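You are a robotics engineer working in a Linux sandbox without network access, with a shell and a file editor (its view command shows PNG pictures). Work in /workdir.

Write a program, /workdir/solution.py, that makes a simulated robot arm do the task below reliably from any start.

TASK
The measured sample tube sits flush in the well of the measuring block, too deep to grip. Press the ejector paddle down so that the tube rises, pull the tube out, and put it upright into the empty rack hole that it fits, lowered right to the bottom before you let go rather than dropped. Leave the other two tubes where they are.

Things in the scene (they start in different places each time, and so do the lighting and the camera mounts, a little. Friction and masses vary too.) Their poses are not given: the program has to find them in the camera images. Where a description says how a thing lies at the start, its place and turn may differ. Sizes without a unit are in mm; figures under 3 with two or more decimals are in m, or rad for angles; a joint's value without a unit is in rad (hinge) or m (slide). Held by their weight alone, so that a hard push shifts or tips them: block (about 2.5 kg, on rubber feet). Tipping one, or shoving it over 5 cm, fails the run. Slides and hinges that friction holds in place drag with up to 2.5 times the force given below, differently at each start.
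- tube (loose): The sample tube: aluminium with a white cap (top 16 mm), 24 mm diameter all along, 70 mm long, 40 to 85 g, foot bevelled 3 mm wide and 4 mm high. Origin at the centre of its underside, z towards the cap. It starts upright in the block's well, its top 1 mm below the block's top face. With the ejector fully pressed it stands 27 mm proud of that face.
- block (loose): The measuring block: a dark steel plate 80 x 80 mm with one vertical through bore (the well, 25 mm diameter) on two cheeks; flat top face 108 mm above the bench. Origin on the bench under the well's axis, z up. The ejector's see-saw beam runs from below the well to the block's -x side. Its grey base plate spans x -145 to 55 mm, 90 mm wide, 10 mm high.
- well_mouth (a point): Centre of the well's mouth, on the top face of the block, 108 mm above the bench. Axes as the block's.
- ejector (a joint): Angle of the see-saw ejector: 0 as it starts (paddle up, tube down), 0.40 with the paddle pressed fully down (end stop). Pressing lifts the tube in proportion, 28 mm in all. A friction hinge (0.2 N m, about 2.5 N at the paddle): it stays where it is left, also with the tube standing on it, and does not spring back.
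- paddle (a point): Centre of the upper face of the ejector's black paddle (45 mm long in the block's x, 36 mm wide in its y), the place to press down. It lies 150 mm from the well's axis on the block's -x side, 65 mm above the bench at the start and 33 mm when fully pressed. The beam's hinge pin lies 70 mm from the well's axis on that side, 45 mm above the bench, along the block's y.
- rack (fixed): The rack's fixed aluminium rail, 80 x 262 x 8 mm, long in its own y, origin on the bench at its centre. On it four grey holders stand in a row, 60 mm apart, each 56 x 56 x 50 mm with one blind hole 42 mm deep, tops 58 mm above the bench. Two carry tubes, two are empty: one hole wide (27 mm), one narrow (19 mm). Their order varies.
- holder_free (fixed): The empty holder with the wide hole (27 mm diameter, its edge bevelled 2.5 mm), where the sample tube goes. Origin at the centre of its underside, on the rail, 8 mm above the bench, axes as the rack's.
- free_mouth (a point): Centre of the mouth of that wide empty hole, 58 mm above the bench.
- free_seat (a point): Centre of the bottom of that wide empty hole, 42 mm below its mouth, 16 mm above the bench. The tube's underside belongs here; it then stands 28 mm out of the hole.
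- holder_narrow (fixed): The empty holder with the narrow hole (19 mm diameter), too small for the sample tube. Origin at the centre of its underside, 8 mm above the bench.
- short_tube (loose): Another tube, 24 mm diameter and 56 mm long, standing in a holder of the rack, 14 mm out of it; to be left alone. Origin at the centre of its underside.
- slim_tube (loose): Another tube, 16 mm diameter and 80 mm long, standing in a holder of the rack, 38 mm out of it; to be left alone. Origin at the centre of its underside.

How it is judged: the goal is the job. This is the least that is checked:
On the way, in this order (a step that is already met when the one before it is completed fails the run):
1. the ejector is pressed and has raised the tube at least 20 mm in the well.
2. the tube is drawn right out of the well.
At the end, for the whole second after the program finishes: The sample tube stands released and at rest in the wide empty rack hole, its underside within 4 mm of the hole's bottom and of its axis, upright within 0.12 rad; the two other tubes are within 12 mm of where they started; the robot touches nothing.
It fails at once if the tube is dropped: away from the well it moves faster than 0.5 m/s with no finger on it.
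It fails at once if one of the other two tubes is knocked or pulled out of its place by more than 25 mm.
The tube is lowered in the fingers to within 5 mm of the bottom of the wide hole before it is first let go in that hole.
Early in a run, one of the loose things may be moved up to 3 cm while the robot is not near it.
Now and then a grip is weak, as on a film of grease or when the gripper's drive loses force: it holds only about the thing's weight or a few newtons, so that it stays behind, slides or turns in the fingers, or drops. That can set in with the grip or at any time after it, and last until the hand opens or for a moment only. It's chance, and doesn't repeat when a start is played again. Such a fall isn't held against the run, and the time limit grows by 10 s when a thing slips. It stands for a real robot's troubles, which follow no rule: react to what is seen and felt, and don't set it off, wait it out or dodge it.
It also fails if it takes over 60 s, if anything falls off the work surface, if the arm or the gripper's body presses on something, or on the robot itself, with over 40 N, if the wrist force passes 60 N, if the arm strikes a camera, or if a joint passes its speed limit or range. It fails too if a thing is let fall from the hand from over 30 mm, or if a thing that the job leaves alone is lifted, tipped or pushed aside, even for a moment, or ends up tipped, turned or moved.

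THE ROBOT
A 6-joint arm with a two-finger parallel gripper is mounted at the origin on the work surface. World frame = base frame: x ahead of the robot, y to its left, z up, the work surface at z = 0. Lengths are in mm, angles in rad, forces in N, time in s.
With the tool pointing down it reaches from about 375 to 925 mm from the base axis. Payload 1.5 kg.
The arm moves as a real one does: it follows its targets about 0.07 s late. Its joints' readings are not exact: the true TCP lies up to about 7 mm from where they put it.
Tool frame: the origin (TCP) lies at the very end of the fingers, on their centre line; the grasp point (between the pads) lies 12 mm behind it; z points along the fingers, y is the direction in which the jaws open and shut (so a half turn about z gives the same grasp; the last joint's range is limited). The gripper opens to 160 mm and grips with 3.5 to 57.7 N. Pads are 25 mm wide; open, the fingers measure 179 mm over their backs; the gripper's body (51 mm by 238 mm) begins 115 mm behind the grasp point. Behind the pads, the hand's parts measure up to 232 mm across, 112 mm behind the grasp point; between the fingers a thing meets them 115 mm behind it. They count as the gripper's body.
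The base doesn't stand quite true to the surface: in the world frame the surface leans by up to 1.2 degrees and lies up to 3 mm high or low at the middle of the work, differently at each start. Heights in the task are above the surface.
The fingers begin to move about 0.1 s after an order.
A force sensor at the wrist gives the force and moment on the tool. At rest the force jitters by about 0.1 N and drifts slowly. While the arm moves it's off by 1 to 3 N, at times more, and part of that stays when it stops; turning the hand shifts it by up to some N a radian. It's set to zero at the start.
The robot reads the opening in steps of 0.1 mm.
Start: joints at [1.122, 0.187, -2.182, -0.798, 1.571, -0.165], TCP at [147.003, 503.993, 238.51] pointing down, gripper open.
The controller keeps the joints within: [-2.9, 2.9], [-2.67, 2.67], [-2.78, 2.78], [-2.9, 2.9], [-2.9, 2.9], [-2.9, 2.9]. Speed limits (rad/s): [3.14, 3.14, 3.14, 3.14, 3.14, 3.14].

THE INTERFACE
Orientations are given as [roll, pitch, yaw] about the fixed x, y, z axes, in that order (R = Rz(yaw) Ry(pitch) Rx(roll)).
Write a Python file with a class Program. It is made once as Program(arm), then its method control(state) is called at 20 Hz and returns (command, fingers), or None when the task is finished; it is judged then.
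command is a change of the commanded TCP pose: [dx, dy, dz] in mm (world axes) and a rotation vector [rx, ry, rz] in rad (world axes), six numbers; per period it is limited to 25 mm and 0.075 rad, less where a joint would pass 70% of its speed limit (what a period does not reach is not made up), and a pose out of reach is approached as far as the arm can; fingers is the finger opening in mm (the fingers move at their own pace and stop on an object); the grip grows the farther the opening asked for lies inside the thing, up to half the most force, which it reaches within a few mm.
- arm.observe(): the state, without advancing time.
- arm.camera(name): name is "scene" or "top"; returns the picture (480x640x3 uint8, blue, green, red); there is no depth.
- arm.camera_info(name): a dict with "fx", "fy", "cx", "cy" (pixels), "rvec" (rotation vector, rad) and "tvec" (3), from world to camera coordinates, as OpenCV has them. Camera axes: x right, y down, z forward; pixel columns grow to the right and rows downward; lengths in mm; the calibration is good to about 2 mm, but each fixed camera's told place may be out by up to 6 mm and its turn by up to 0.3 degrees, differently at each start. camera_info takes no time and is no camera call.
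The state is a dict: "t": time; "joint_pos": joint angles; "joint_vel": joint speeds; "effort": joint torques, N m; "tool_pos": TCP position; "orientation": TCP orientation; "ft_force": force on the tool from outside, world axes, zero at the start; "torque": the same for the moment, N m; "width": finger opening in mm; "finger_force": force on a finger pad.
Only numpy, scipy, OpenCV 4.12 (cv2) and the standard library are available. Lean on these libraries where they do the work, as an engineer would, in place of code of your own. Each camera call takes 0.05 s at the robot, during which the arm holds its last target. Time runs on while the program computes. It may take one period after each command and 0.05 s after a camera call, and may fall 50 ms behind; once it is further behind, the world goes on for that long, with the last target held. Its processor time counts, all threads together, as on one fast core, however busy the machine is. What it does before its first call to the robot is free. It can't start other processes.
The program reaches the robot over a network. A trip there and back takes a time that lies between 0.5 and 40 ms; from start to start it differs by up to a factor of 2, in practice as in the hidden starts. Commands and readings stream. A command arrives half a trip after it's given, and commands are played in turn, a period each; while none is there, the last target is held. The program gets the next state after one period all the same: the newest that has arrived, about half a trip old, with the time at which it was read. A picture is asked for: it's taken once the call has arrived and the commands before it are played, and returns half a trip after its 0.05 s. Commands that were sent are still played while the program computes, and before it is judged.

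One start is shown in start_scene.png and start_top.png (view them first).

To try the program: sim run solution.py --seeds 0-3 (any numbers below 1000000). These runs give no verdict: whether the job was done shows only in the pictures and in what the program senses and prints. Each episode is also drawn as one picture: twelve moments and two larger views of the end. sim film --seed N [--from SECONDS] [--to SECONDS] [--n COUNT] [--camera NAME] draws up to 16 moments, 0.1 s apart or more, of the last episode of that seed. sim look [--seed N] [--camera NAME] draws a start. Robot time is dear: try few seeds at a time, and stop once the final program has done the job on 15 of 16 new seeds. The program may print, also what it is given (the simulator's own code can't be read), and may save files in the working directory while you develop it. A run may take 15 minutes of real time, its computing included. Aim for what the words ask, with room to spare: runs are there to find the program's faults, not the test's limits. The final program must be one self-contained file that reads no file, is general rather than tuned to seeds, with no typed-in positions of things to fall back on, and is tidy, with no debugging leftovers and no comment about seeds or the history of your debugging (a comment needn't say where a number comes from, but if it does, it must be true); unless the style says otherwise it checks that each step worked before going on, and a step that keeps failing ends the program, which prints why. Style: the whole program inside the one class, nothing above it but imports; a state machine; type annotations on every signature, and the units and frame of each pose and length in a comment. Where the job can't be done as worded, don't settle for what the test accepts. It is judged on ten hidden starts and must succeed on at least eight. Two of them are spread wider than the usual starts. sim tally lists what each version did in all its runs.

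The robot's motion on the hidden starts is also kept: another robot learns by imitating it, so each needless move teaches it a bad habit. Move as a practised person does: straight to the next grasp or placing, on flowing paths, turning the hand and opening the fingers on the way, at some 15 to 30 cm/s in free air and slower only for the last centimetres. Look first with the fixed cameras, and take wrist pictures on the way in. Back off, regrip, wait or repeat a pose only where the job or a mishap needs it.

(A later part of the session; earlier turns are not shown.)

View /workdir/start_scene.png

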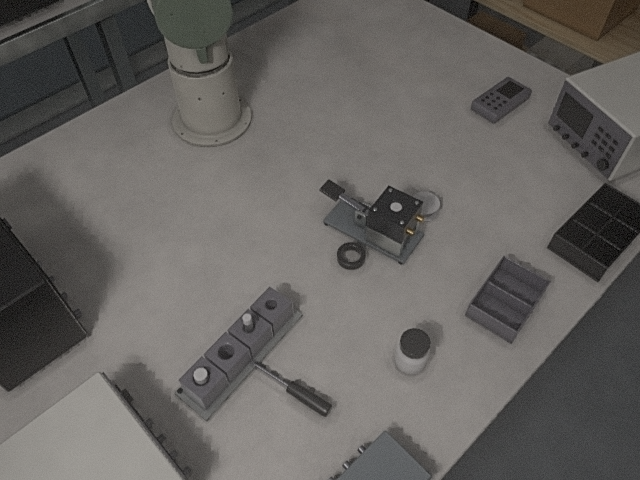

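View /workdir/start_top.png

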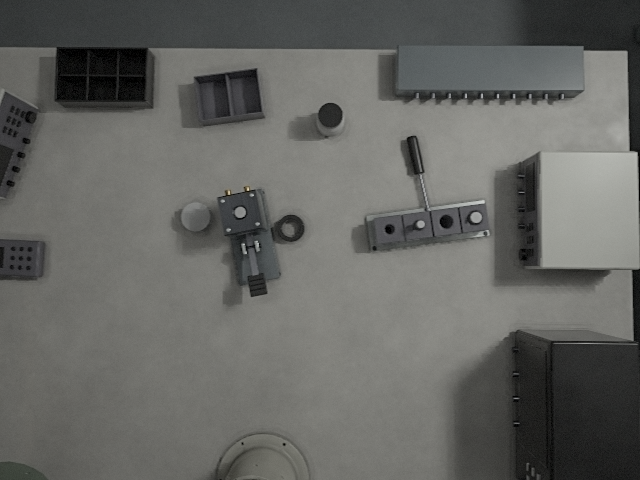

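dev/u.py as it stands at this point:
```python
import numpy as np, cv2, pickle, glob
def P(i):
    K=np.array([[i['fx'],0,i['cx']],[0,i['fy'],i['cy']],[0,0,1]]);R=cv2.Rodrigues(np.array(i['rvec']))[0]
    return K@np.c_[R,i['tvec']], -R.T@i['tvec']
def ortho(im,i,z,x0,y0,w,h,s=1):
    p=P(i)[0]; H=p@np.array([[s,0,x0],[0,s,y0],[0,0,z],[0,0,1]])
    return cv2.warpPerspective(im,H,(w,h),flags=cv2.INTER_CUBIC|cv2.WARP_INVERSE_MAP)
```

```bash
cd /workdir; cat > solution.py <<'E'
from itertools import permutations
from typing import Any, Callable, Generator, Optional

import cv2
import numpy as np
from scipy.optimize import least_squares
from scipy.spatial.transform import Rotation


class Program:
    """Ejects the sample tube from the measuring block and seats it in the rack."""

    Command = tuple[np.ndarray, float]
    Steps = Generator[Command, None, Any]
    Edges = tuple[np.ndarray, np.ndarray]

    PERIOD = 0.05
    UP = np.array([0.0, 0.0, 1.0])
    START_TCP = (147.003, 503.993, 238.51)
    START_YAW = 1.287
    BLOCK_TOP = 108.0
    WELL = np.array([0.0, 0.0, 108.0])
    PADDLE = np.array([-150.0, 0.0, 65.0])
    PADDLE_STROKE = 32.0
    PADDLE_SLOPE = 0.2
    RACK_TOP = 58.0
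    HOLE_DEPTH = 42.0
    SLOTS = (-90.0, -30.0, 30.0, 90.0)
    TUBE_RADIUS = 12.0
    TUBE_LENGTH = 70.0
    TUBE_PROUD = 27.0
    GRIP_DEPTH = 20.0
    OPEN, SQUEEZE = 48.0, 16.0
    SPEED, ACCEL = 280.0, 900.0
    PRIOR = np.array(2 * ([3.0] * 3 + [0.0026] * 3) + [2.0, 0.01, 0.01] + [2.5] * 3 + [0.0025] * 6)

    def __init__(self, arm: Any) -> None:
        self.arm = arm
        self.block_edges = self._join(
            self._rectangle(self.WELL, 80, 80, 0),
            self._circle(self.WELL - self.UP, 12, 1),
            *(self._circle(self.WELL + (x, y, 1), 4, 1) for x in (-30, 30) for y in (-30, 30)))
        self.paddle_edges = self._rectangle(self.PADDLE, 45, 36, -1, -self.PADDLE_SLOPE)
        self.now = arm.observe()
        self.cameras = {name: self._camera_model(name) for name in ("top", "scene")}
        self.target = np.array(self.START_TCP)
        self.attitude = self._downward(self.START_YAW)
        self.fingers = float(self.now["width"])
        self.errors = np.zeros(len(self.PRIOR))
        self.poses: list[np.ndarray] = []
        self.sightings: list[tuple] = []
        self.touches: list[tuple] = []
        self.tries: dict[str, int] = {}
        self.states = {"survey": self._survey, "reach": self._reach, "press": self._press,
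                       "grasp": self._grasp, "carry": self._carry, "insert": self._insert,
                       "release": self._release}
        self.state = "survey"
        self.steps = self.states[self.state]()

    def control(self, state: dict) -> Optional[Command]:
        self.now = state
        while self.state != "done":
            try:
                return next(self.steps)
            except StopIteration as end:
                self._enter(end.value)
        return None

    def _enter(self, state: str) -> None:
        self.tries[state] = self.tries.get(state, 0) + 1
        if self.tries[state] > 4:
            state = self._give_up(f"step '{state}' keeps failing")
        self.state = state
        if state != "done":
            self.steps = self.states[state]()

    def _give_up(self, reason: str) -> str:
        print(f"Stopped at {self.now['t']:.1f} s: {reason}.")
        return "done"

    # ------------------------------------------------------------------ states

    def _survey(self) -> Steps:
        views = {name: self._look(name, 2) for name in self.cameras}
        block, rack = self._find_block(views["top"]), self._find_rack(views["top"])
        if block is None or rack is None or not self._sight_block(views, block) \
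                or not self._sight_rack(views, *rack):
            print("The block or the rack was not recognised.")
            yield self._send()
            return "survey"
        self._estimate()
        self.grip_attitude = self._visible_attitude(self._point(self.rack, self.mouth))
        return "reach"

    def _reach(self) -> Steps:
        self.fingers = 0.0
        above = self._reading(self._point(self.block, self.PADDLE)) + 50 * self.UP
        yield from self._follow(self._arch(self.target, 0, above, 45), self.grip_attitude, end_speed=30)
        yield self._send(-1.0 * self.UP)
        yield self._send(-1.0 * self.UP)
        view = self._look("scene")
        if not self._block_in_place(view):
            views = {"scene": view, "top": self._look("top")}
            block = self._find_block(view, self.poses[self.block])
            if block is None or not self._sight_block(views, block):
                return "survey"
        seen = self._sight_hand(view)
        self._estimate()
        return "press"

    def _press(self) -> Steps:
        paddle = self._reading(self._point(self.block, self.PADDLE))
        along = self._turn(self.poses[self.block][2])[:, 0]
        corner = self.PADDLE_SLOPE * np.abs(self.attitude.inv().apply(along)) @ (12.5, 9.5, 0)
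        top = paddle[2] + corner
        yield from self._follow(self._arch(self.target, 0, paddle + 22 * self.UP, 10), end_speed=50,
                                speed=150, start_speed=20)
        rest, free, touched = [self.now["ft_force"][2]], self.now["tool_pos"][2], False
        while True:
            height, push = self.now["tool_pos"][2], self.now["ft_force"][2] - np.median(rest)
            if height > top + 12:
                rest.append(self.now["ft_force"][2])
            touched = touched or (push > 2.0 and height < top + 12)
            if not touched:
                free = height
                drag = []
            elif free - height < 20:
                drag.append(push)
            limit = min(np.median(drag) + 5, 16) if len(drag) > 2 else 16
            if push > limit or height < top - self.PADDLE_STROKE - 14:
                break
            slow = (free if touched else top + 4) - self.target[2] > self.PADDLE_STROKE - 5
            yield self._send(-(12 if slow else 50) * self.PERIOD * self.UP)
        stop = self.now["tool_pos"].copy()
        self.note("press", top, free, stop[2], push, drag)
        yield self._send((stop[2] + 1 - self.target[2]) * self.UP)
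        if push <= limit or abs(top - self.PADDLE_STROKE - stop[2]) > 10:
            print("The paddle did not come to its end stop.")
            return "reach"
        self.touches.append((stop, self.PADDLE[2] - self.PADDLE_STROKE + corner))
        return "grasp"

    def _grasp(self) -> Steps:
        self._estimate()
        cap = self._reading(self._point(self.block, self.WELL + self.TUBE_PROUD * self.UP))
        start = self.target + 6 * self.UP
        path = np.vstack([self.target, self._arch(start, 100, cap + 8 * self.UP, 45),
                          cap - self.GRIP_DEPTH * self.UP])

        def open_when_clear() -> bool:
            if self.target[2] > start[2] + 10:
                self.fingers = self.OPEN
            return False

        yield from self._follow(path, slow=(28, 70), until=open_when_clear)
        held = yield from self._close()
        if not held:
            return self._give_up("no tube")
        foot = self._point(self.block, self.WELL + (self.TUBE_PROUD - self.TUBE_LENGTH) * self.UP)
        self.grip = (self.now["tool_pos"].copy(), self.attitude, self.block,
                     self.WELL + (self.TUBE_PROUD - self.TUBE_LENGTH) * self.UP)
        self.note("grip", self.now["tool_pos"] - cap, self._held_foot())
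        return "carry"

    def _carry(self) -> Steps:
        clear = self.target + 55 * self.UP
        path = np.vstack([self.target, self._arch(clear, 25, self._over_hole(28), 75)])
        lost = yield from self._follow(path, end_speed=30, until=self._empty)
        if lost:
            return self._give_up("lost")
        yield self._send(-1.0 * self.UP)
        yield self._send(-1.0 * self.UP)
        view = self._look("scene")
        self._sight_hand(view)
        self._estimate()
        return "insert"

    def _insert(self) -> Steps:
        mouth = self._over_hole(0)
        self.note("aim", mouth - self.target)
        yield from self._follow(self._arch(self.target, 0, mouth + 8 * self.UP, 8), speed=80,
                                start_speed=20, end_speed=20)
        self._tare()
        stuck = 0
        while stuck < 8:
            depth = mouth[2] - self.now["tool_pos"][2]
            push = self.now["ft_force"][2] - self.rest_force[2]
            if self._empty():
                return "release"
            if push > 5 and depth > self.HOLE_DEPTH - 7:
                self.note("seat", depth, self.now["tool_pos"] - mouth)
                yield self._send((self.now["tool_pos"][2] - self.target[2]) * self.UP)
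                return "release"
            if push > 7:
                stuck += 1
                down = self.target[2] - self.now["tool_pos"][2] + 0.3
            else:
                fast = 8 < mouth[2] - self.target[2] < self.HOLE_DEPTH - 11
                down = (50 if fast else 18) * self.PERIOD
            yield self._send(self._give_way() - down * self.UP)
        return self._give_up("stuck")

    def _release(self) -> Steps:
        self.fingers = self.OPEN - 6
        while self.now["width"] < 2 * self.TUBE_RADIUS + 6:
            yield self._send()
        yield from self._follow(np.array([self.target, self.target + 70 * self.UP]))
        yield self._send()
        view = self._look("scene")
        return "done"

    def note(self, *a: Any) -> None:
        pass

    # ------------------------------------------------------------------ motion

    @staticmethod
    def _downward(yaw: float) -> Rotation:
        return Rotation.from_euler("xyz", (np.pi, 0, yaw))

    def _visible_attitude(self, place: np.ndarray) -> Rotation:
        sight = place - self.cameras["scene"]["centre"]
        base = np.arctan2(place[1], place[0]) - np.arcsin(86 / np.hypot(*place[:2]))
        return self._downward(min(np.arctan2(sight[1], sight[0]) % (2 * np.pi) - 0.3, base + 2.72))

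    def _send(self, move: np.ndarray = np.zeros(3), turn: np.ndarray = np.zeros(3)) -> Command:
        self.target = self.target + move
        self.attitude = Rotation.from_rotvec(turn) * self.attitude
        return np.r_[move, turn], self.fingers

    def _arch(self, start: np.ndarray, rise: float, end: np.ndarray, fall: float) -> np.ndarray:
        t = np.linspace(0, 1, 80)[:, None]
        return ((1 - t) ** 3 * start + 3 * (1 - t) ** 2 * t * (start + rise * self.UP)
                + 3 * (1 - t) * t ** 2 * (end + fall * self.UP) + t ** 3 * end)

    def _follow(self, path: np.ndarray, attitude: Optional[Rotation] = None, speed: float = SPEED,
                start_speed: float = 0.0, end_speed: float = 0.0,
                slow: tuple[float, float] = (0.0, SPEED),
                until: Optional[Callable[[], bool]] = None) -> Steps:
        run = np.r_[0, np.cumsum(np.linalg.norm(np.diff(path, axis=0), axis=1) + 1e-6)]
        s = np.linspace(0, run[-1], max(int(run[-1] / 2), 8))
        points = np.column_stack([np.interp(s, run, axis) for axis in path.T])
        bend = np.linalg.norm(np.gradient(np.gradient(points, s, axis=0), s, axis=0), axis=1)
        turn = (attitude * self.attitude.inv()).as_rotvec() if attitude is not None else np.zeros(3)
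        speed = min(speed, 0.8 * s[-1] / max(np.linalg.norm(turn), 1e-6))
        limit = np.minimum(speed, np.sqrt(self.ACCEL / np.maximum(bend, 1e-9)))
        limit = np.where(s > s[-1] - slow[0], np.minimum(limit, slow[1]), limit)
        limit[[0, -1]] = start_speed, end_speed
        gain = 2 * self.ACCEL * s
        square = np.minimum(np.minimum.accumulate(limit ** 2 - gain) + gain,
                            np.minimum.accumulate((limit ** 2 + gain)[::-1])[::-1] - gain)
        pace = np.sqrt(np.maximum(square, 1.0))
        times = np.r_[0, np.cumsum(2 * np.diff(s) / (pace[1:] + pace[:-1]))]
        ticks = np.interp(np.linspace(0, times[-1], int(np.ceil(times[-1] / self.PERIOD)) + 1), times, s)
        moves = np.diff(np.column_stack([np.interp(ticks, s, axis) for axis in points.T]), axis=0)
        share = np.clip(ticks / (0.92 * s[-1]), 0, 1)
        for move, part in zip(moves, np.diff(share ** 2 * (3 - 2 * share))):
            if until is not None and until():
                return True
            yield self._send(move, part * turn)
        return False

    def _tare(self) -> None:
        self.rest_force, self.rest_torque = self.now["ft_force"].copy(), self.now["torque"].copy()

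    def _side_force(self) -> np.ndarray:
        torque = self.now["torque"] - self.rest_torque
        return np.array([-torque[1], torque[0], 0.0]) / 0.27

    def _give_way(self) -> np.ndarray:
        force = self._side_force()
        size = np.linalg.norm(force)
        return force / max(size, 1e-6) * min(0.06 * max(size - 0.6, 0.0), 1.0)

    def _empty(self) -> bool:
        return self.now["width"] < 2 * self.TUBE_RADIUS - 4

    def _close(self) -> Steps:
        self.fingers = self.SQUEEZE
        yield self._send()
        yield self._send()
        self._tare()
        for count in range(16):
            if self._empty():
                return False
            gripped = self.now["width"] < 2 * self.TUBE_RADIUS + 1 and self.now["finger_force"] > 2
            if gripped and np.linalg.norm(self._side_force()) < 3:
                return True
            yield self._send(self._give_way())
        return gripped

    def _held_foot(self) -> np.ndarray:
        reading, attitude, thing, foot = self.grip
        offset = self._point(thing, foot) - reading - self._hand_error(reading, self.errors)
        return attitude.inv().apply(offset) * (1, 0, 1)

    def _over_hole(self, height: float) -> np.ndarray:
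        foot = self._point(self.rack, self.mouth + height * self.UP)
        return self._reading(foot - self.attitude.apply(self._held_foot()))

    # -------------------------------------------------------------- estimation

    def _camera_model(self, name: str) -> dict:
        info = self.arm.camera_info(name)
        turn = Rotation.from_rotvec(np.ravel(info["rvec"])).as_matrix()
        lens = np.array([[info["fx"], 0, info["cx"]], [0, info["fy"], info["cy"]], [0, 0, 1]])
        return {"matrix": lens @ turn, "centre": -turn.T @ np.ravel(info["tvec"]),
                "first": 0 if name == "top" else 6}

    def _project(self, name: str, points: np.ndarray, errors: Optional[np.ndarray] = None) -> np.ndarray:
        camera = self.cameras[name]
        x, y, z, a, b, c = (self.errors if errors is None else errors)[camera["first"]:][:6]
        matrix = camera["matrix"] @ np.array([[1, -c, b], [c, 1, -a], [-b, a, 1]])
        rays = (points - camera["centre"] - (x, y, z)) @ matrix.T
        return rays[..., :2] / rays[..., 2:]

    @staticmethod
    def _turn(yaw: float) -> np.ndarray:
        c, s = np.cos(yaw), np.sin(yaw)
        return np.array([[c, -s, 0], [s, c, 0], [0, 0, 1]])

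    def _place(self, pose: np.ndarray, local: np.ndarray, errors: Optional[np.ndarray] = None) -> np.ndarray:
        level, slope_x, slope_y = (self.errors if errors is None else errors)[12:15]
        lean = np.array([[1, 0, -slope_x], [0, 1, -slope_y], [slope_x, slope_y, 1]])
        points = local @ self._turn(pose[2]).T + (pose[0] - 550, pose[1], 0)
        return points @ lean.T + (550, 0, level)

    def _point(self, thing: int, local: np.ndarray) -> np.ndarray:
        return self._place(self.poses[thing], local)

    def _hand_error(self, reading: np.ndarray, errors: np.ndarray) -> np.ndarray:
        return (self._turn(np.arctan2(reading[1], reading[0])) @ errors[15:18]
                + errors[18:24].reshape(3, 2) @ (reading[:2] - (550, 0)))

    def _reading(self, point: np.ndarray) -> np.ndarray:
        return point - self._hand_error(point, self.errors)

    def _estimate(self) -> None:
        count = len(self.PRIOR)

        def misfit(values: np.ndarray) -> np.ndarray:
            errors, poses = values[:count], values[count:].reshape(-1, 3)
            parts = [errors / self.PRIOR]
            for name, thing, point, pixel, spread in self.sightings:
                world = (point + self._hand_error(point, errors) if thing is None
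                         else self._place(poses[thing], point, errors))
                parts.append((self._project(name, world, errors) - pixel) / spread)
            for reading, height in self.touches:
                tip = reading + self._hand_error(reading, errors)
                parts.append([tip[2] - height - errors[12] - errors[13:15] @ (tip[:2] - (550, 0))])
            return np.concatenate(parts)

        scale = np.r_[self.PRIOR, np.tile((3, 3, 0.02), len(self.poses))]
        fit = least_squares(misfit, np.r_[self.errors, np.ravel(self.poses)], x_scale=scale,
                            method="lm", ftol=1e-2, xtol=1e-2)
        self.errors, self.poses = fit.x[:count], list(fit.x[count:].reshape(-1, 3))
        self.note("fit", fit.cost, fit.nfev, fit.fun[count:])

    # ------------------------------------------------------------------ vision

    def _look(self, name: str, count: int = 1) -> dict:
        grey = np.mean([cv2.cvtColor(self.arm.camera(name), cv2.COLOR_BGR2GRAY) for _ in range(count)],
                       axis=0, dtype=np.float32)
        self.now = self.arm.observe()
        smooth = cv2.GaussianBlur(grey, (0, 0), 0.7)
        slope = cv2.merge([cv2.Scharr(smooth, -1, 1, 0, scale=1 / 32), cv2.Scharr(smooth, -1, 0, 1, scale=1 / 32)])
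        return {"name": name, "grey": grey, "slope": slope, "state": self.now}

    @staticmethod
    def _outline(corners: np.ndarray, sign: int, step: float) -> Edges:
        pieces = []
        for a, b in zip(corners[:-1], corners[1:]):
            line = np.linspace(a, b, max(round(np.linalg.norm(b - a) / step), 1) + 1)
            pieces.append(np.stack([line[:-1], line[1:]], axis=1))
        segments = np.concatenate(pieces)
        return segments, np.full(len(segments), sign)

    def _rectangle(self, centre: np.ndarray, length: float, width: float, sign: int, slope: float = 0.0) -> Edges:
        corners = np.array([(1, 1), (-1, 1), (-1, -1), (1, -1), (1, 1)]) * (length / 2, width / 2)
        return self._outline(centre + np.c_[corners, slope * corners[:, 0]], sign, 5)

    def _circle(self, centre: np.ndarray, radius: float, sign: int) -> Edges:
        angle = np.linspace(0, 2 * np.pi, int(2 * radius) + 1)
        return self._outline(centre + radius * np.c_[np.cos(angle), np.sin(angle), 0 * angle], sign, 5)

    @staticmethod
    def _join(*parts: Edges) -> Edges:
        return np.concatenate([p[0] for p in parts]), np.concatenate([p[1] for p in parts])

    @staticmethod
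    def _match(view: dict, segments: np.ndarray, signs: np.ndarray,
               shifts: np.ndarray = np.zeros((1, 1, 2))) -> np.ndarray:
        along = segments[..., 1, :] - segments[..., 0, :]
        along = (along / (np.linalg.norm(along, axis=-1, keepdims=True) + 1e-9)).astype(np.float32)
        middle = (segments.mean(axis=-2) + shifts).astype(np.float32)
        slope = cv2.remap(view["slope"], middle, None, cv2.INTER_LINEAR)
        inward = slope[..., 0] * along[..., 1] - slope[..., 1] * along[..., 0]
        sideways = slope[..., 0] * along[..., 0] + slope[..., 1] * along[..., 1]
        edge = np.where(signs == 0, np.abs(inward), signs * inward) - 0.5 * np.abs(sideways)
        return (edge / (np.abs(edge) + 10)).mean(axis=-1)

    def _align(self, view: dict, segments: np.ndarray, signs: np.ndarray, reach: int) -> tuple[np.ndarray, float]:
        best = np.zeros(2)
        for step, span in ((1.0, reach), (0.2, 4)):
            grid = best + step * np.mgrid[-span:span + 1, -span:span + 1].reshape(2, -1).T
            scores = self._match(view, segments, signs, grid[:, None])
            best = grid[scores.argmax()]
        self.note("align", view, segments + best, best, scores.max())
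        return best, float(scores.max())

    def _pixels(self, view: dict, pose: np.ndarray, local: np.ndarray) -> np.ndarray:
        return self._project(view["name"], self._place(pose, local))

    def _disc_map(self, view: dict, height: float, radius: float, window: np.ndarray, ring: bool = False) -> np.ndarray:
        x0, y0, x1, y1 = window
        cells = np.array([(0, 0), (x1 - x0, 0), (x1 - x0, y1 - y0), (0, y1 - y0)], float)
        pixels = self._pixels(view, np.array([x0, y0, 0]), np.c_[cells, np.full(4, height)])
        warp = cv2.getPerspectiveTransform(np.float32(pixels), np.float32(cells / 2))
        plan = cv2.warpPerspective(view["grey"], warp, (int(x1 - x0) // 2, int(y1 - y0) // 2))
        distance = 2 * np.hypot(*np.mgrid[-9:10, -9:10])
        shape = np.minimum(np.abs(distance - radius) / 2.5, 1) if ring else np.clip((radius - distance) / 3 + 0.5, 0, 1)
        shape = (shape - shape.mean()) / shape.std() / shape.size
        spread = cv2.blur(plan ** 2, (19, 19)) - cv2.blur(plan, (19, 19)) ** 2
        return cv2.filter2D(plan, -1, shape) / np.sqrt(np.maximum(spread, 0) + 16)

    @staticmethod
    def _peaks(score: np.ndarray, window: np.ndarray, count: int) -> np.ndarray:
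        rows, columns = np.nonzero(score >= cv2.dilate(score, np.ones((11, 11))))
        best = np.argsort(-score[rows, columns])[:count]
        return window[:2] + 2.0 * np.c_[columns[best], rows[best]]

    def _find_block(self, view: dict, near: Optional[np.ndarray] = None) -> Optional[np.ndarray]:
        window = np.array([250, -600, 950, 600]) if near is None else np.r_[near[:2] - 70, near[:2] + 70]
        count = 5 if near is None else 1
        places = np.vstack([self._peaks(self._disc_map(view, self.BLOCK_TOP, radius, window, ring), window, count)
                            for radius, ring in ((12, False), (13.5, True))])
        yaws = np.arange(-np.pi, np.pi, 0.025) if near is None else near[2] + np.arange(-0.5, 0.5, 0.025)
        segments, signs = self._join(self.block_edges, self.paddle_edges)
        turned = np.array([segments @ self._turn(yaw).T for yaw in yaws])
        scores = np.array([self._match(view, self._pixels(view, np.r_[place, 0], turned), signs) for place in places])
        i, j = np.unravel_index(scores.argmax(), scores.shape)
        self.note("block", places[i], yaws[j], np.sort(scores.max(axis=1))[::-1])
        return np.r_[places[i], yaws[j]] if scores[i, j] > 0.15 else None

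    def _find_rack(self, view: dict) -> Optional[tuple[np.ndarray, tuple[int, ...]]]:
        window = np.array([250, -600, 950, 600])
        maps = [-self._disc_map(view, 57, 13.5, window), -self._disc_map(view, 57, 9.5, window),
                self._disc_map(view, 72, 12, window), self._disc_map(view, 96, 8, window)]
        loose = [cv2.dilate(score, np.ones((3, 3))) for score in maps]
        places, yaws = self._peaks(maps[2], window, 8), np.arange(-np.pi / 2, np.pi / 2, 0.01)
        row = np.c_[-np.sin(yaws), np.cos(yaws)]
        best, found = 0.0, None
        for order in permutations(range(4)):
            slots = np.array(self.SLOTS)[list(order)]
            centres = places[:, None] - slots[2] * row
            total = sum(cv2.remap(score, np.float32((centres + slot * row - window[:2]) / 2), None, cv2.INTER_LINEAR)
                        for score, slot in zip(loose, slots)) / 4
            i, j = np.unravel_index(total.argmax(), total.shape)
            self.note("order", order, total[i, j])
            if total[i, j] > best:
                best, found = total[i, j], (np.r_[centres[i, j], yaws[j]], order)
        return found if best > 0.55 else None

    def _sight(self, views: dict, pose: np.ndarray, parts: list[tuple[np.ndarray, Edges]]) -> Optional[int]:
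        found = []
        for name, view in views.items():
            segments, signs = self._join(*(edges for _, edges in parts))
            shift, _ = self._align(view, self._pixels(view, pose, segments), signs, 14)
            for point, (segments, signs) in parts:
                extra, score = self._align(view, self._pixels(view, pose, segments) + shift, signs, 2)
                if score > 0.15:
                    found.append((name, len(self.poses), point, self._pixels(view, pose, point) + shift + extra, 0.4))
        if len(found) < 2:
            return None
        self.sightings += found
        self.poses.append(pose)
        return len(self.poses) - 1

    def _sight_block(self, views: dict, pose: np.ndarray) -> bool:
        self.block = self._sight(views, pose, [(self.WELL, self.block_edges), (self.PADDLE, self.paddle_edges)])
        return self.block is not None

    def _sight_rack(self, views: dict, pose: np.ndarray, order: tuple[int, ...]) -> bool:
        holders = []
        for slot, (radius, height, sign) in zip(order, ((14, 57, -1), (10, 57, -1), (12, 72, 1), (8, 96, 1))):
            centre = np.array([0, self.SLOTS[slot], self.RACK_TOP])
            holders.append((centre, self._join(self._rectangle(centre, 56, 56, 0),
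                                               self._circle(np.r_[centre[:2], height], radius, sign))))
        self.mouth = holders[0][0]
        self.rack = self._sight(views, pose, holders)
        return self.rack is not None

    def _block_in_place(self, view: dict) -> bool:
        segments, signs = self.block_edges
        shift, score = self._align(view, self._pixels(view, self.poses[self.block], segments), signs, 3)
        return score > 0.2 and np.linalg.norm(shift) < 1.2

    def _sight_hand(self, view: dict) -> bool:
        reading, width = view["state"]["tool_pos"].copy(), view["state"]["width"]
        attitude = Rotation.from_euler("xyz", view["state"]["orientation"])
        tip = reading + self._hand_error(reading, self.errors)
        spans = [(-9.5, 9.5)] if width < 3 else [(side * width / 2, side * (width / 2 + 9.5)) for side in (-1, 1)]
        parts = []
        for span in spans:
            box = np.array([(x, y, z) for z in (0, -60) for x in (-12.5, 12.5) for y in span])
            pixels = self._project(view["name"], tip + attitude.apply(box))
            hull = cv2.convexHull(np.float32(pixels), clockwise=True, returnPoints=False).ravel()
            for a, b in zip(hull, np.roll(hull, -1)):
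                if min(a, b) < 4:
                    parts.append(self._outline(pixels[[a, b]], 0, 0.5 if max(a, b) < 4 else 1.5))
        shift, score = self._align(view, *self._join(*parts), 8)
        if score < 0.2:
            return False
        self.sightings.append((view["name"], None, reading, self._project(view["name"], tip) + shift, 0.5))
        return True
E
cd dev; cat > off.py <<'E'
import sys; sys.path.insert(0,'/workdir')
from u import *
import time, solution
np.set_printoptions(precision=2,suppress=True,linewidth=200)
G=[pickle.load(open(f,'rb')) for f in sorted(glob.glob('/workdir/dev/g_*'))]
class Arm:
    def __init__(s,im,info,st): s.im=im;s.i=info;s.st=st
    def observe(s): return s.st
    def camera(s,n): return s.im[n]
    def camera_info(s,n): return s.i[n]
def draw(view,segs,half=45,z=5):
    c=np.round(np.concatenate([s.reshape(-1,2) for s in segs]).mean(0))
    im=cv2.getRectSubPix(view['grey'],(2*half+1,2*half+1),tuple(c));im=cv2.resize(np.clip(im*1.5,0,255).astype('u1'),None,fx=z,fy=z,interpolation=cv2.INTER_CUBIC)
    im=cv2.cvtColor(im,cv2.COLOR_GRAY2BGR)
    for s in segs:
        for p in s.mean(1):
            q=(p-c+half+.5)*z-.5; cv2.circle(im,(int(round(q[0])),int(round(q[1]))),1,(0,0,255),-1)
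    return im
class D(solution.Program):
    N=[]
    def note(s,*a): s.N.append(a)
if __name__=='__main__':
    I={n:G[0][n+'_i'] for n in('top','scene')}
    for k in range(10,50):
        p=D(Arm({n:cv2.imread(f'looks/{n}_{k}.png') for n in I},I,G[0]['st']));p.N=[]
        t=time.time();v=p._look('top');b=p._find_block(v);t1=time.time();r=p._find_rack(v);t2=time.time()
        o=sorted([a[2] for a in p.N if a[0]=='order'])[::-1]
        print(k,b,p.N[0][3],r,np.array(o[:2]),'%.2f %.2f'%(t1-t,t2-t1))
    rows=[]
    for g in G:
        p=D(Arm({n:g[n][0] for n in I},{n:g[n+'_i'] for n in I},g['st']));p.N=[]
        t=time.time();p.control(g['st']);print(time.time()-t,p.errors/p.PRIOR,p.poses)
        A=[a for a in p.N if a[0]=='align']
        for a in A: print(a[1]['name'],a[3],a[4])
        print([a for a in p.N if a[0]=='fit'])
        rows.append(np.hstack([draw(A[i][1],[a[2] for a in A[i+1:i+n]],65,4) for i,n in((0,3),(3,3),(6,5),(11,5))]))
    cv2.imwrite('a.png',np.vstack(rows))
E
OMP_NUM_THREADS=1 python3 off.py
```

View /workdir/dev/a.png

```text
10 [738.    82.     0.01] [0.55 0.19 0.19 0.14 0.13 0.09 0.06 0.05 0.04 0.04] (array([ 537.88, -199.92,   -0.07]), (0, 3, 2, 1)) [0.89 0.8 ] 0.17 0.04
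11 [670.   146.    -0.34] [0.54 0.19 0.19 0.13 0.11 0.1  0.06 0.06 0.05 0.  ] (array([ 546.74, -279.71,   -0.08]), (1, 2, 3, 0)) [0.88 0.79] 0.17 0.04
12 [638.   232.    -0.07] [0.6  0.56 0.22 0.22 0.17 0.12 0.1  0.08 0.08 0.03] (array([ 388.31, -235.17,   -0.28]), (2, 0, 1, 3)) [0.91 0.81] 0.16 0.04
13 [644.   144.    -0.17] [0.57 0.57 0.15 0.15 0.1  0.1  0.09 0.09 0.06 0.04] (array([ 513.57, -174.11,    0.05]), (2, 3, 0, 1)) [0.88 0.8 ] 0.18 0.04
14 [614.   272.    -0.07] [0.55 0.2  0.2  0.19 0.14 0.09 0.08 0.05 0.02 0.02] (array([ 583.98, -260.6 ,   -0.2 ]), (2, 3, 1, 0)) [0.88 0.78] 0.18 0.05
15 [686.   208.    -0.04] [0.49 0.49 0.18 0.18 0.13 0.12 0.08 0.07 0.03 0.02] (array([ 540.57, -144.12,   -0.05]), (3, 2, 0, 1)) [0.85 0.78] 0.18 0.05
16 [610.   210.    -0.09] [0.58 0.2  0.2  0.13 0.1  0.08 0.04 0.04 0.02 0.01] (array([ 462.7 , -386.69,   -0.17]), (0, 1, 3, 2)) [0.86 0.77] 0.18 0.05
17 [666.    88.     0.03] [0.56 0.18 0.18 0.14 0.13 0.13 0.1  0.06 0.05 0.05] (array([ 602.07, -265.93,    0.07]), (3, 1, 2, 0)) [0.91 0.83] 0.18 0.05
18 [662.   158.    -0.32] [0.52 0.22 0.22 0.16 0.11 0.08 0.07 0.06 0.03 0.01] (array([ 567.2 , -199.61,   -0.16]), (3, 1, 2, 0)) [0.88 0.79] 0.18 0.05
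19 [586.    62.     0.16] [0.53 0.52 0.19 0.19 0.14 0.13 0.1  0.06 0.03 0.01] (array([ 440.56, -184.75,    0.29]), (1, 0, 2, 3)) [0.91 0.81] 0.18 0.05
20 [686.    62.     0.28] [0.56 0.19 0.19 0.14 0.12 0.11 0.08 0.05 0.03 0.01] (array([ 449.68, -144.  ,   -0.01]), (0, 3, 2, 1)) [0.89 0.78] 0.18 0.05
21 [650.   244.     0.31] [0.47 0.47 0.17 0.17 0.14 0.13 0.08 0.04 0.04 0.03] (array([ 595.84, -126.29,    0.14]), (3, 2, 1, 0)) [0.87 0.77] 0.18 0.04
22 [646.   202.    -0.32] [0.53 0.51 0.21 0.21 0.18 0.16 0.15 0.1  0.08 0.02] (array([ 414.07, -231.28,   -0.27]), (1, 3, 0, 2)) [0.92 0.83] 0.18 0.04
23 [678.   186.    -0.29] [0.55 0.19 0.19 0.17 0.14 0.13 0.08 0.07 0.03 0.02] (array([ 515.84, -311.63,   -0.09]), (0, 2, 3, 1)) [0.84 0.75] 0.18 0.04
24 [684.    96.    -0.02] [0.61 0.61 0.2  0.2  0.1  0.1  0.1  0.08 0.08 0.03] (array([ 569.09, -212.44,    0.1 ]), (2, 1, 0, 3)) [0.88 0.79] 0.18 0.04
25 [650.    68.     0.36] [0.52 0.52 0.2  0.19 0.14 0.12 0.09 0.07 0.04 0.04] (array([ 525.67, -336.07,   -0.04]), (2, 1, 0, 3)) [0.84 0.74] 0.18 0.05
26 [608.   102.     0.18] [0.5  0.18 0.18 0.14 0.1  0.08 0.07 0.05 0.05 0.02] (array([ 474.89, -212.85,    0.24]), (0, 2, 1, 3)) [0.87 0.77] 0.18 0.04
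27 [672.   238.     0.21] [0.6  0.18 0.16 0.16 0.14 0.08 0.06 0.04 0.02 0.02] (array([ 621.26, -230.29,   -0.08]), (3, 2, 0, 1)) [0.86 0.77] 0.18 0.04
28 [646.   212.     0.26] [0.54 0.54 0.22 0.2  0.14 0.13 0.12 0.06 0.04 0.02] (array([ 551.44, -197.25,    0.29]), (3, 2, 1, 0)) [0.87 0.77] 0.18 0.04
29 [562.   228.    -0.27] [0.54 0.54 0.19 0.18 0.17 0.16 0.13 0.07 0.05 0.02] (array([ 536.27, -310.84,    0.28]), (0, 3, 2, 1)) [0.91 0.83] 0.18 0.04
30 [608.    72.     0.28] [0.6  0.24 0.24 0.14 0.09 0.06 0.05 0.05 0.03 0.02] (array([ 460.22, -180.05,    0.06]), (2, 3, 1, 0)) [0.88 0.78] 0.18 0.04
31 [526.   260.     0.31] [0.57 0.2  0.2  0.14 0.11 0.08 0.06 0.04 0.03 0.03] (array([ 471.6 , -141.25,    0.13]), (0, 1, 3, 2)) [0.87 0.79] 0.17 0.04
32 [668.   108.     0.01] [0.57 0.57 0.23 0.23 0.11 0.08 0.06 0.05 0.02 0.01] (array([ 451.84, -192.29,    0.14]), (3, 0, 1, 2)) [0.9  0.79] 0.18 0.04
33 [610.   172.     0.23] [0.56 0.21 0.21 0.12 0.11 0.1  0.09 0.08 0.05 0.04] (array([ 589.71, -272.18,   -0.22]), (2, 3, 0, 1)) [0.91 0.84] 0.18 0.04
34 [696.   122.    -0.04] [0.53 0.53 0.18 0.18 0.13 0.12 0.12 0.09 0.05 0.02] (array([ 633.93, -234.07,    0.07]), (3, 2, 1, 0)) [0.87 0.79] 0.17 0.04
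35 [506.   342.     0.23] [0.46 0.46 0.2  0.2  0.13 0.08 0.07 0.07 0.07 0.03] (array([ 419.33, -177.96,   -0.3 ]), (0, 2, 3, 1)) [0.89 0.8 ] 0.17 0.04
36 [558.   298.    -0.34] [0.52 0.44 0.21 0.21 0.16 0.14 0.11 0.08 0.06 0.05] (array([ 599.3 , -170.64,    0.12]), (1, 2, 0, 3)) [0.89 0.79] 0.17 0.04
37 [596.    98.    -0.22] [0.58 0.58 0.2  0.2  0.16 0.14 0.11 0.11 0.06 0.05] (array([ 586.97, -256.01,   -0.01]), (2, 3, 0, 1)) [0.92 0.85] 0.18 0.04
38 [582.   190.     0.31] [0.58 0.58 0.2  0.2  0.13 0.06 0.06 0.05 0.03 0.02] (array([ 449.17, -356.  ,    0.01]), (2, 1, 0, 3)) [0.88 0.79] 0.18 0.04
39 [662.   150.    -0.14] [0.53 0.53 0.19 0.19 0.14 0.14 0.09 0.04 0.03 0.02] (array([ 570.27, -150.86,    0.16]), (1, 0, 3, 2)) [0.89 0.8 ] 0.18 0.04
40 [648.    34.     0.01] [0.57 0.19 0.19 0.14 0.1  0.09 0.09 0.08 0.05 0.05] (array([ 559.51, -338.87,    0.14]), (1, 2, 0, 3)) [0.88 0.81] 0.18 0.04
41 [564.   244.     0.21] [0.58 0.21 0.21 0.13 0.13 0.07 0.06 0.05 0.03 0.01] (array([ 463.6 , -143.25,    0.13]), (2, 0, 3, 1)) [0.91 0.8 ] 0.18 0.04
42 [652.   158.     0.06] [0.56 0.22 0.22 0.15 0.12 0.08 0.05 0.03 0.03 0.02] (array([ 583.06, -280.48,   -0.28]), (2, 0, 3, 1)) [0.89 0.79] 0.18 0.04
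43 [562.   174.     0.16] [0.56 0.18 0.18 0.13 0.13 0.09 0.05 0.05 0.04 0.03] (array([ 419.57, -239.79,    0.12]), (0, 3, 2, 1)) [0.91 0.83] 0.19 0.04
44 [596.   230.    -0.24] [0.56 0.55 0.22 0.22 0.13 0.13 0.07 0.07 0.06 0.05] (array([ 421.31, -217.96,    0.21]), (2, 1, 0, 3)) [0.89 0.8 ] 0.19 0.05
45 [554.   158.     0.33] [0.58 0.21 0.18 0.17 0.13 0.09 0.04 0.03 0.02 0.02] (array([ 504.4 , -196.75,    0.13]), (2, 1, 0, 3)) [0.88 0.79] 0.19 0.05
46 [642.    20.     0.08] [0.58 0.22 0.22 0.14 0.12 0.11 0.06 0.05 0.01 0.  ] (array([ 526.68, -242.56,    0.24]), (3, 1, 0, 2)) [0.9  0.81] 0.19 0.04
47 [612.   318.    -0.24] [0.58 0.21 0.19 0.18 0.16 0.15 0.09 0.08 0.05 0.04] (array([ 575.05, -351.57,    0.17]), (1, 3, 2, 0)) [0.88 0.79] 0.18 0.04
48 [578.   220.     0.23] [0.6  0.6  0.23 0.23 0.15 0.13 0.13 0.08 0.08 0.06] (array([ 444.43, -288.21,    0.12]), (2, 0, 1, 3)) [0.9  0.82] 0.18 0.04
49 [656.    78.    -0.27] [0.54 0.54 0.21 0.19 0.19 0.19 0.19 0.05 0.04 0.03] (array([ 394.62, -312.01,   -0.02]), (2, 0, 1, 3)) [0.9  0.81] 0.18 0.04
0.2984964847564697 [-0.83 -0.08 -0.08  0.16 -0.74  0.    0.83  0.09 -1.15  0.67  1.    0.34  0.82 -0.11  0.97  0.   -0.   -0.    0.    0.    0.    0.    0.    0.  ] [array([552.73, 157.79,  -0.28]), array([ 514.45, -243.65,   -0.24])]
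top [-0.2  0.6] 0.5881354175722284
top [ 0.2 -0.8] 0.5817064453216461
top [0.2 0.2] 0.6546719798695746
scene [-3.4 -5.8] 0.5399380979098571
scene [0.2 0. ] 0.5749710372483037
scene [0.  0.4] 0.44204765180700895
top [0.  0.4] 0.45229987892756407
top [ 0.4 -1. ] 0.44753263368472435
top [0.2 0. ] 0.42330240908434996
top [ 0.2 -0.2] 0.4783096790914453
top [-0.2  0.4] 0.5348157546834915
scene [-3.8 -4.4] 0.5014861326730351
scene [0.4 0.8] 0.51181934294789
scene [-0.2 -0.6] 0.5755095681744316
scene [0.  0.4] 0.6016415473804203
scene [-0.6 -1.4] 0.5171269380155415
[('fit', np.float64(5.56477052512415), 3, array([-0.57,  0.66,  0.13, -0.86, -0.26,  0.47, -0.22, -0.19, -0.12, -0.11, -0.11,  0.35,  0.18, -0.62,  0.53,  0.79, -0.02, -0.13,  0.03,  0.2 ,  0.26, -0.74,  0.31,  0.7 ]))]
0.2631831169128418 [ 0.52 -0.72 -0.04  0.8   0.62  0.06 -0.52  0.72  0.25 -0.58 -0.5   0.07 -0.14 -0.35  0.6  -0.    0.    0.    0.    0.    0.    0.    0.    0.  ] [array([502.66, 282.56,   0.32]), array([ 600.65, -276.79,    0.15])]
top [-0.6  0.2] 0.5485176539334067
top [ 0.  -0.2] 0.5278431947769707
top [0.4 0.2] 0.6423216928737309
scene [0.  3.4] 0.632233567140351
scene [ 0.  -0.2] 0.6150473783215668
scene [-0.8  0. ] 0.7376200995900682
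top [0.4 0.2] 0.41265763282016826
top [ 0.  -0.2] 0.440988317427094
top [0. 0.] 0.4224718614649682
top [0.2 0. ] 0.40192463126675987
top [0.2 0. ] 0.38625366458087346
scene [-1.6  6.8] 0.5493410529784787
scene [0.  0.6] 0.5458723002314092
scene [0. 0.] 0.5729285730820509
scene [ 0.  -0.6] 0.5831169422880409
scene [ 0.2 -0.2] 0.5483420216420598
[('fit', np.float64(2.629901602596447), 3, array([-0.14,  0.41,  0.09, -0.48, -0.49,  0.2 ,  0.44, -0.17, -0.12,  0.2 ,  0.21, -0.21,  0.19,  0.02, -0.02, -0.1 ,  0.03, -0.09,  0.11,  0.31,  0.27, -0.22, -0.31, -0.23]))]
```

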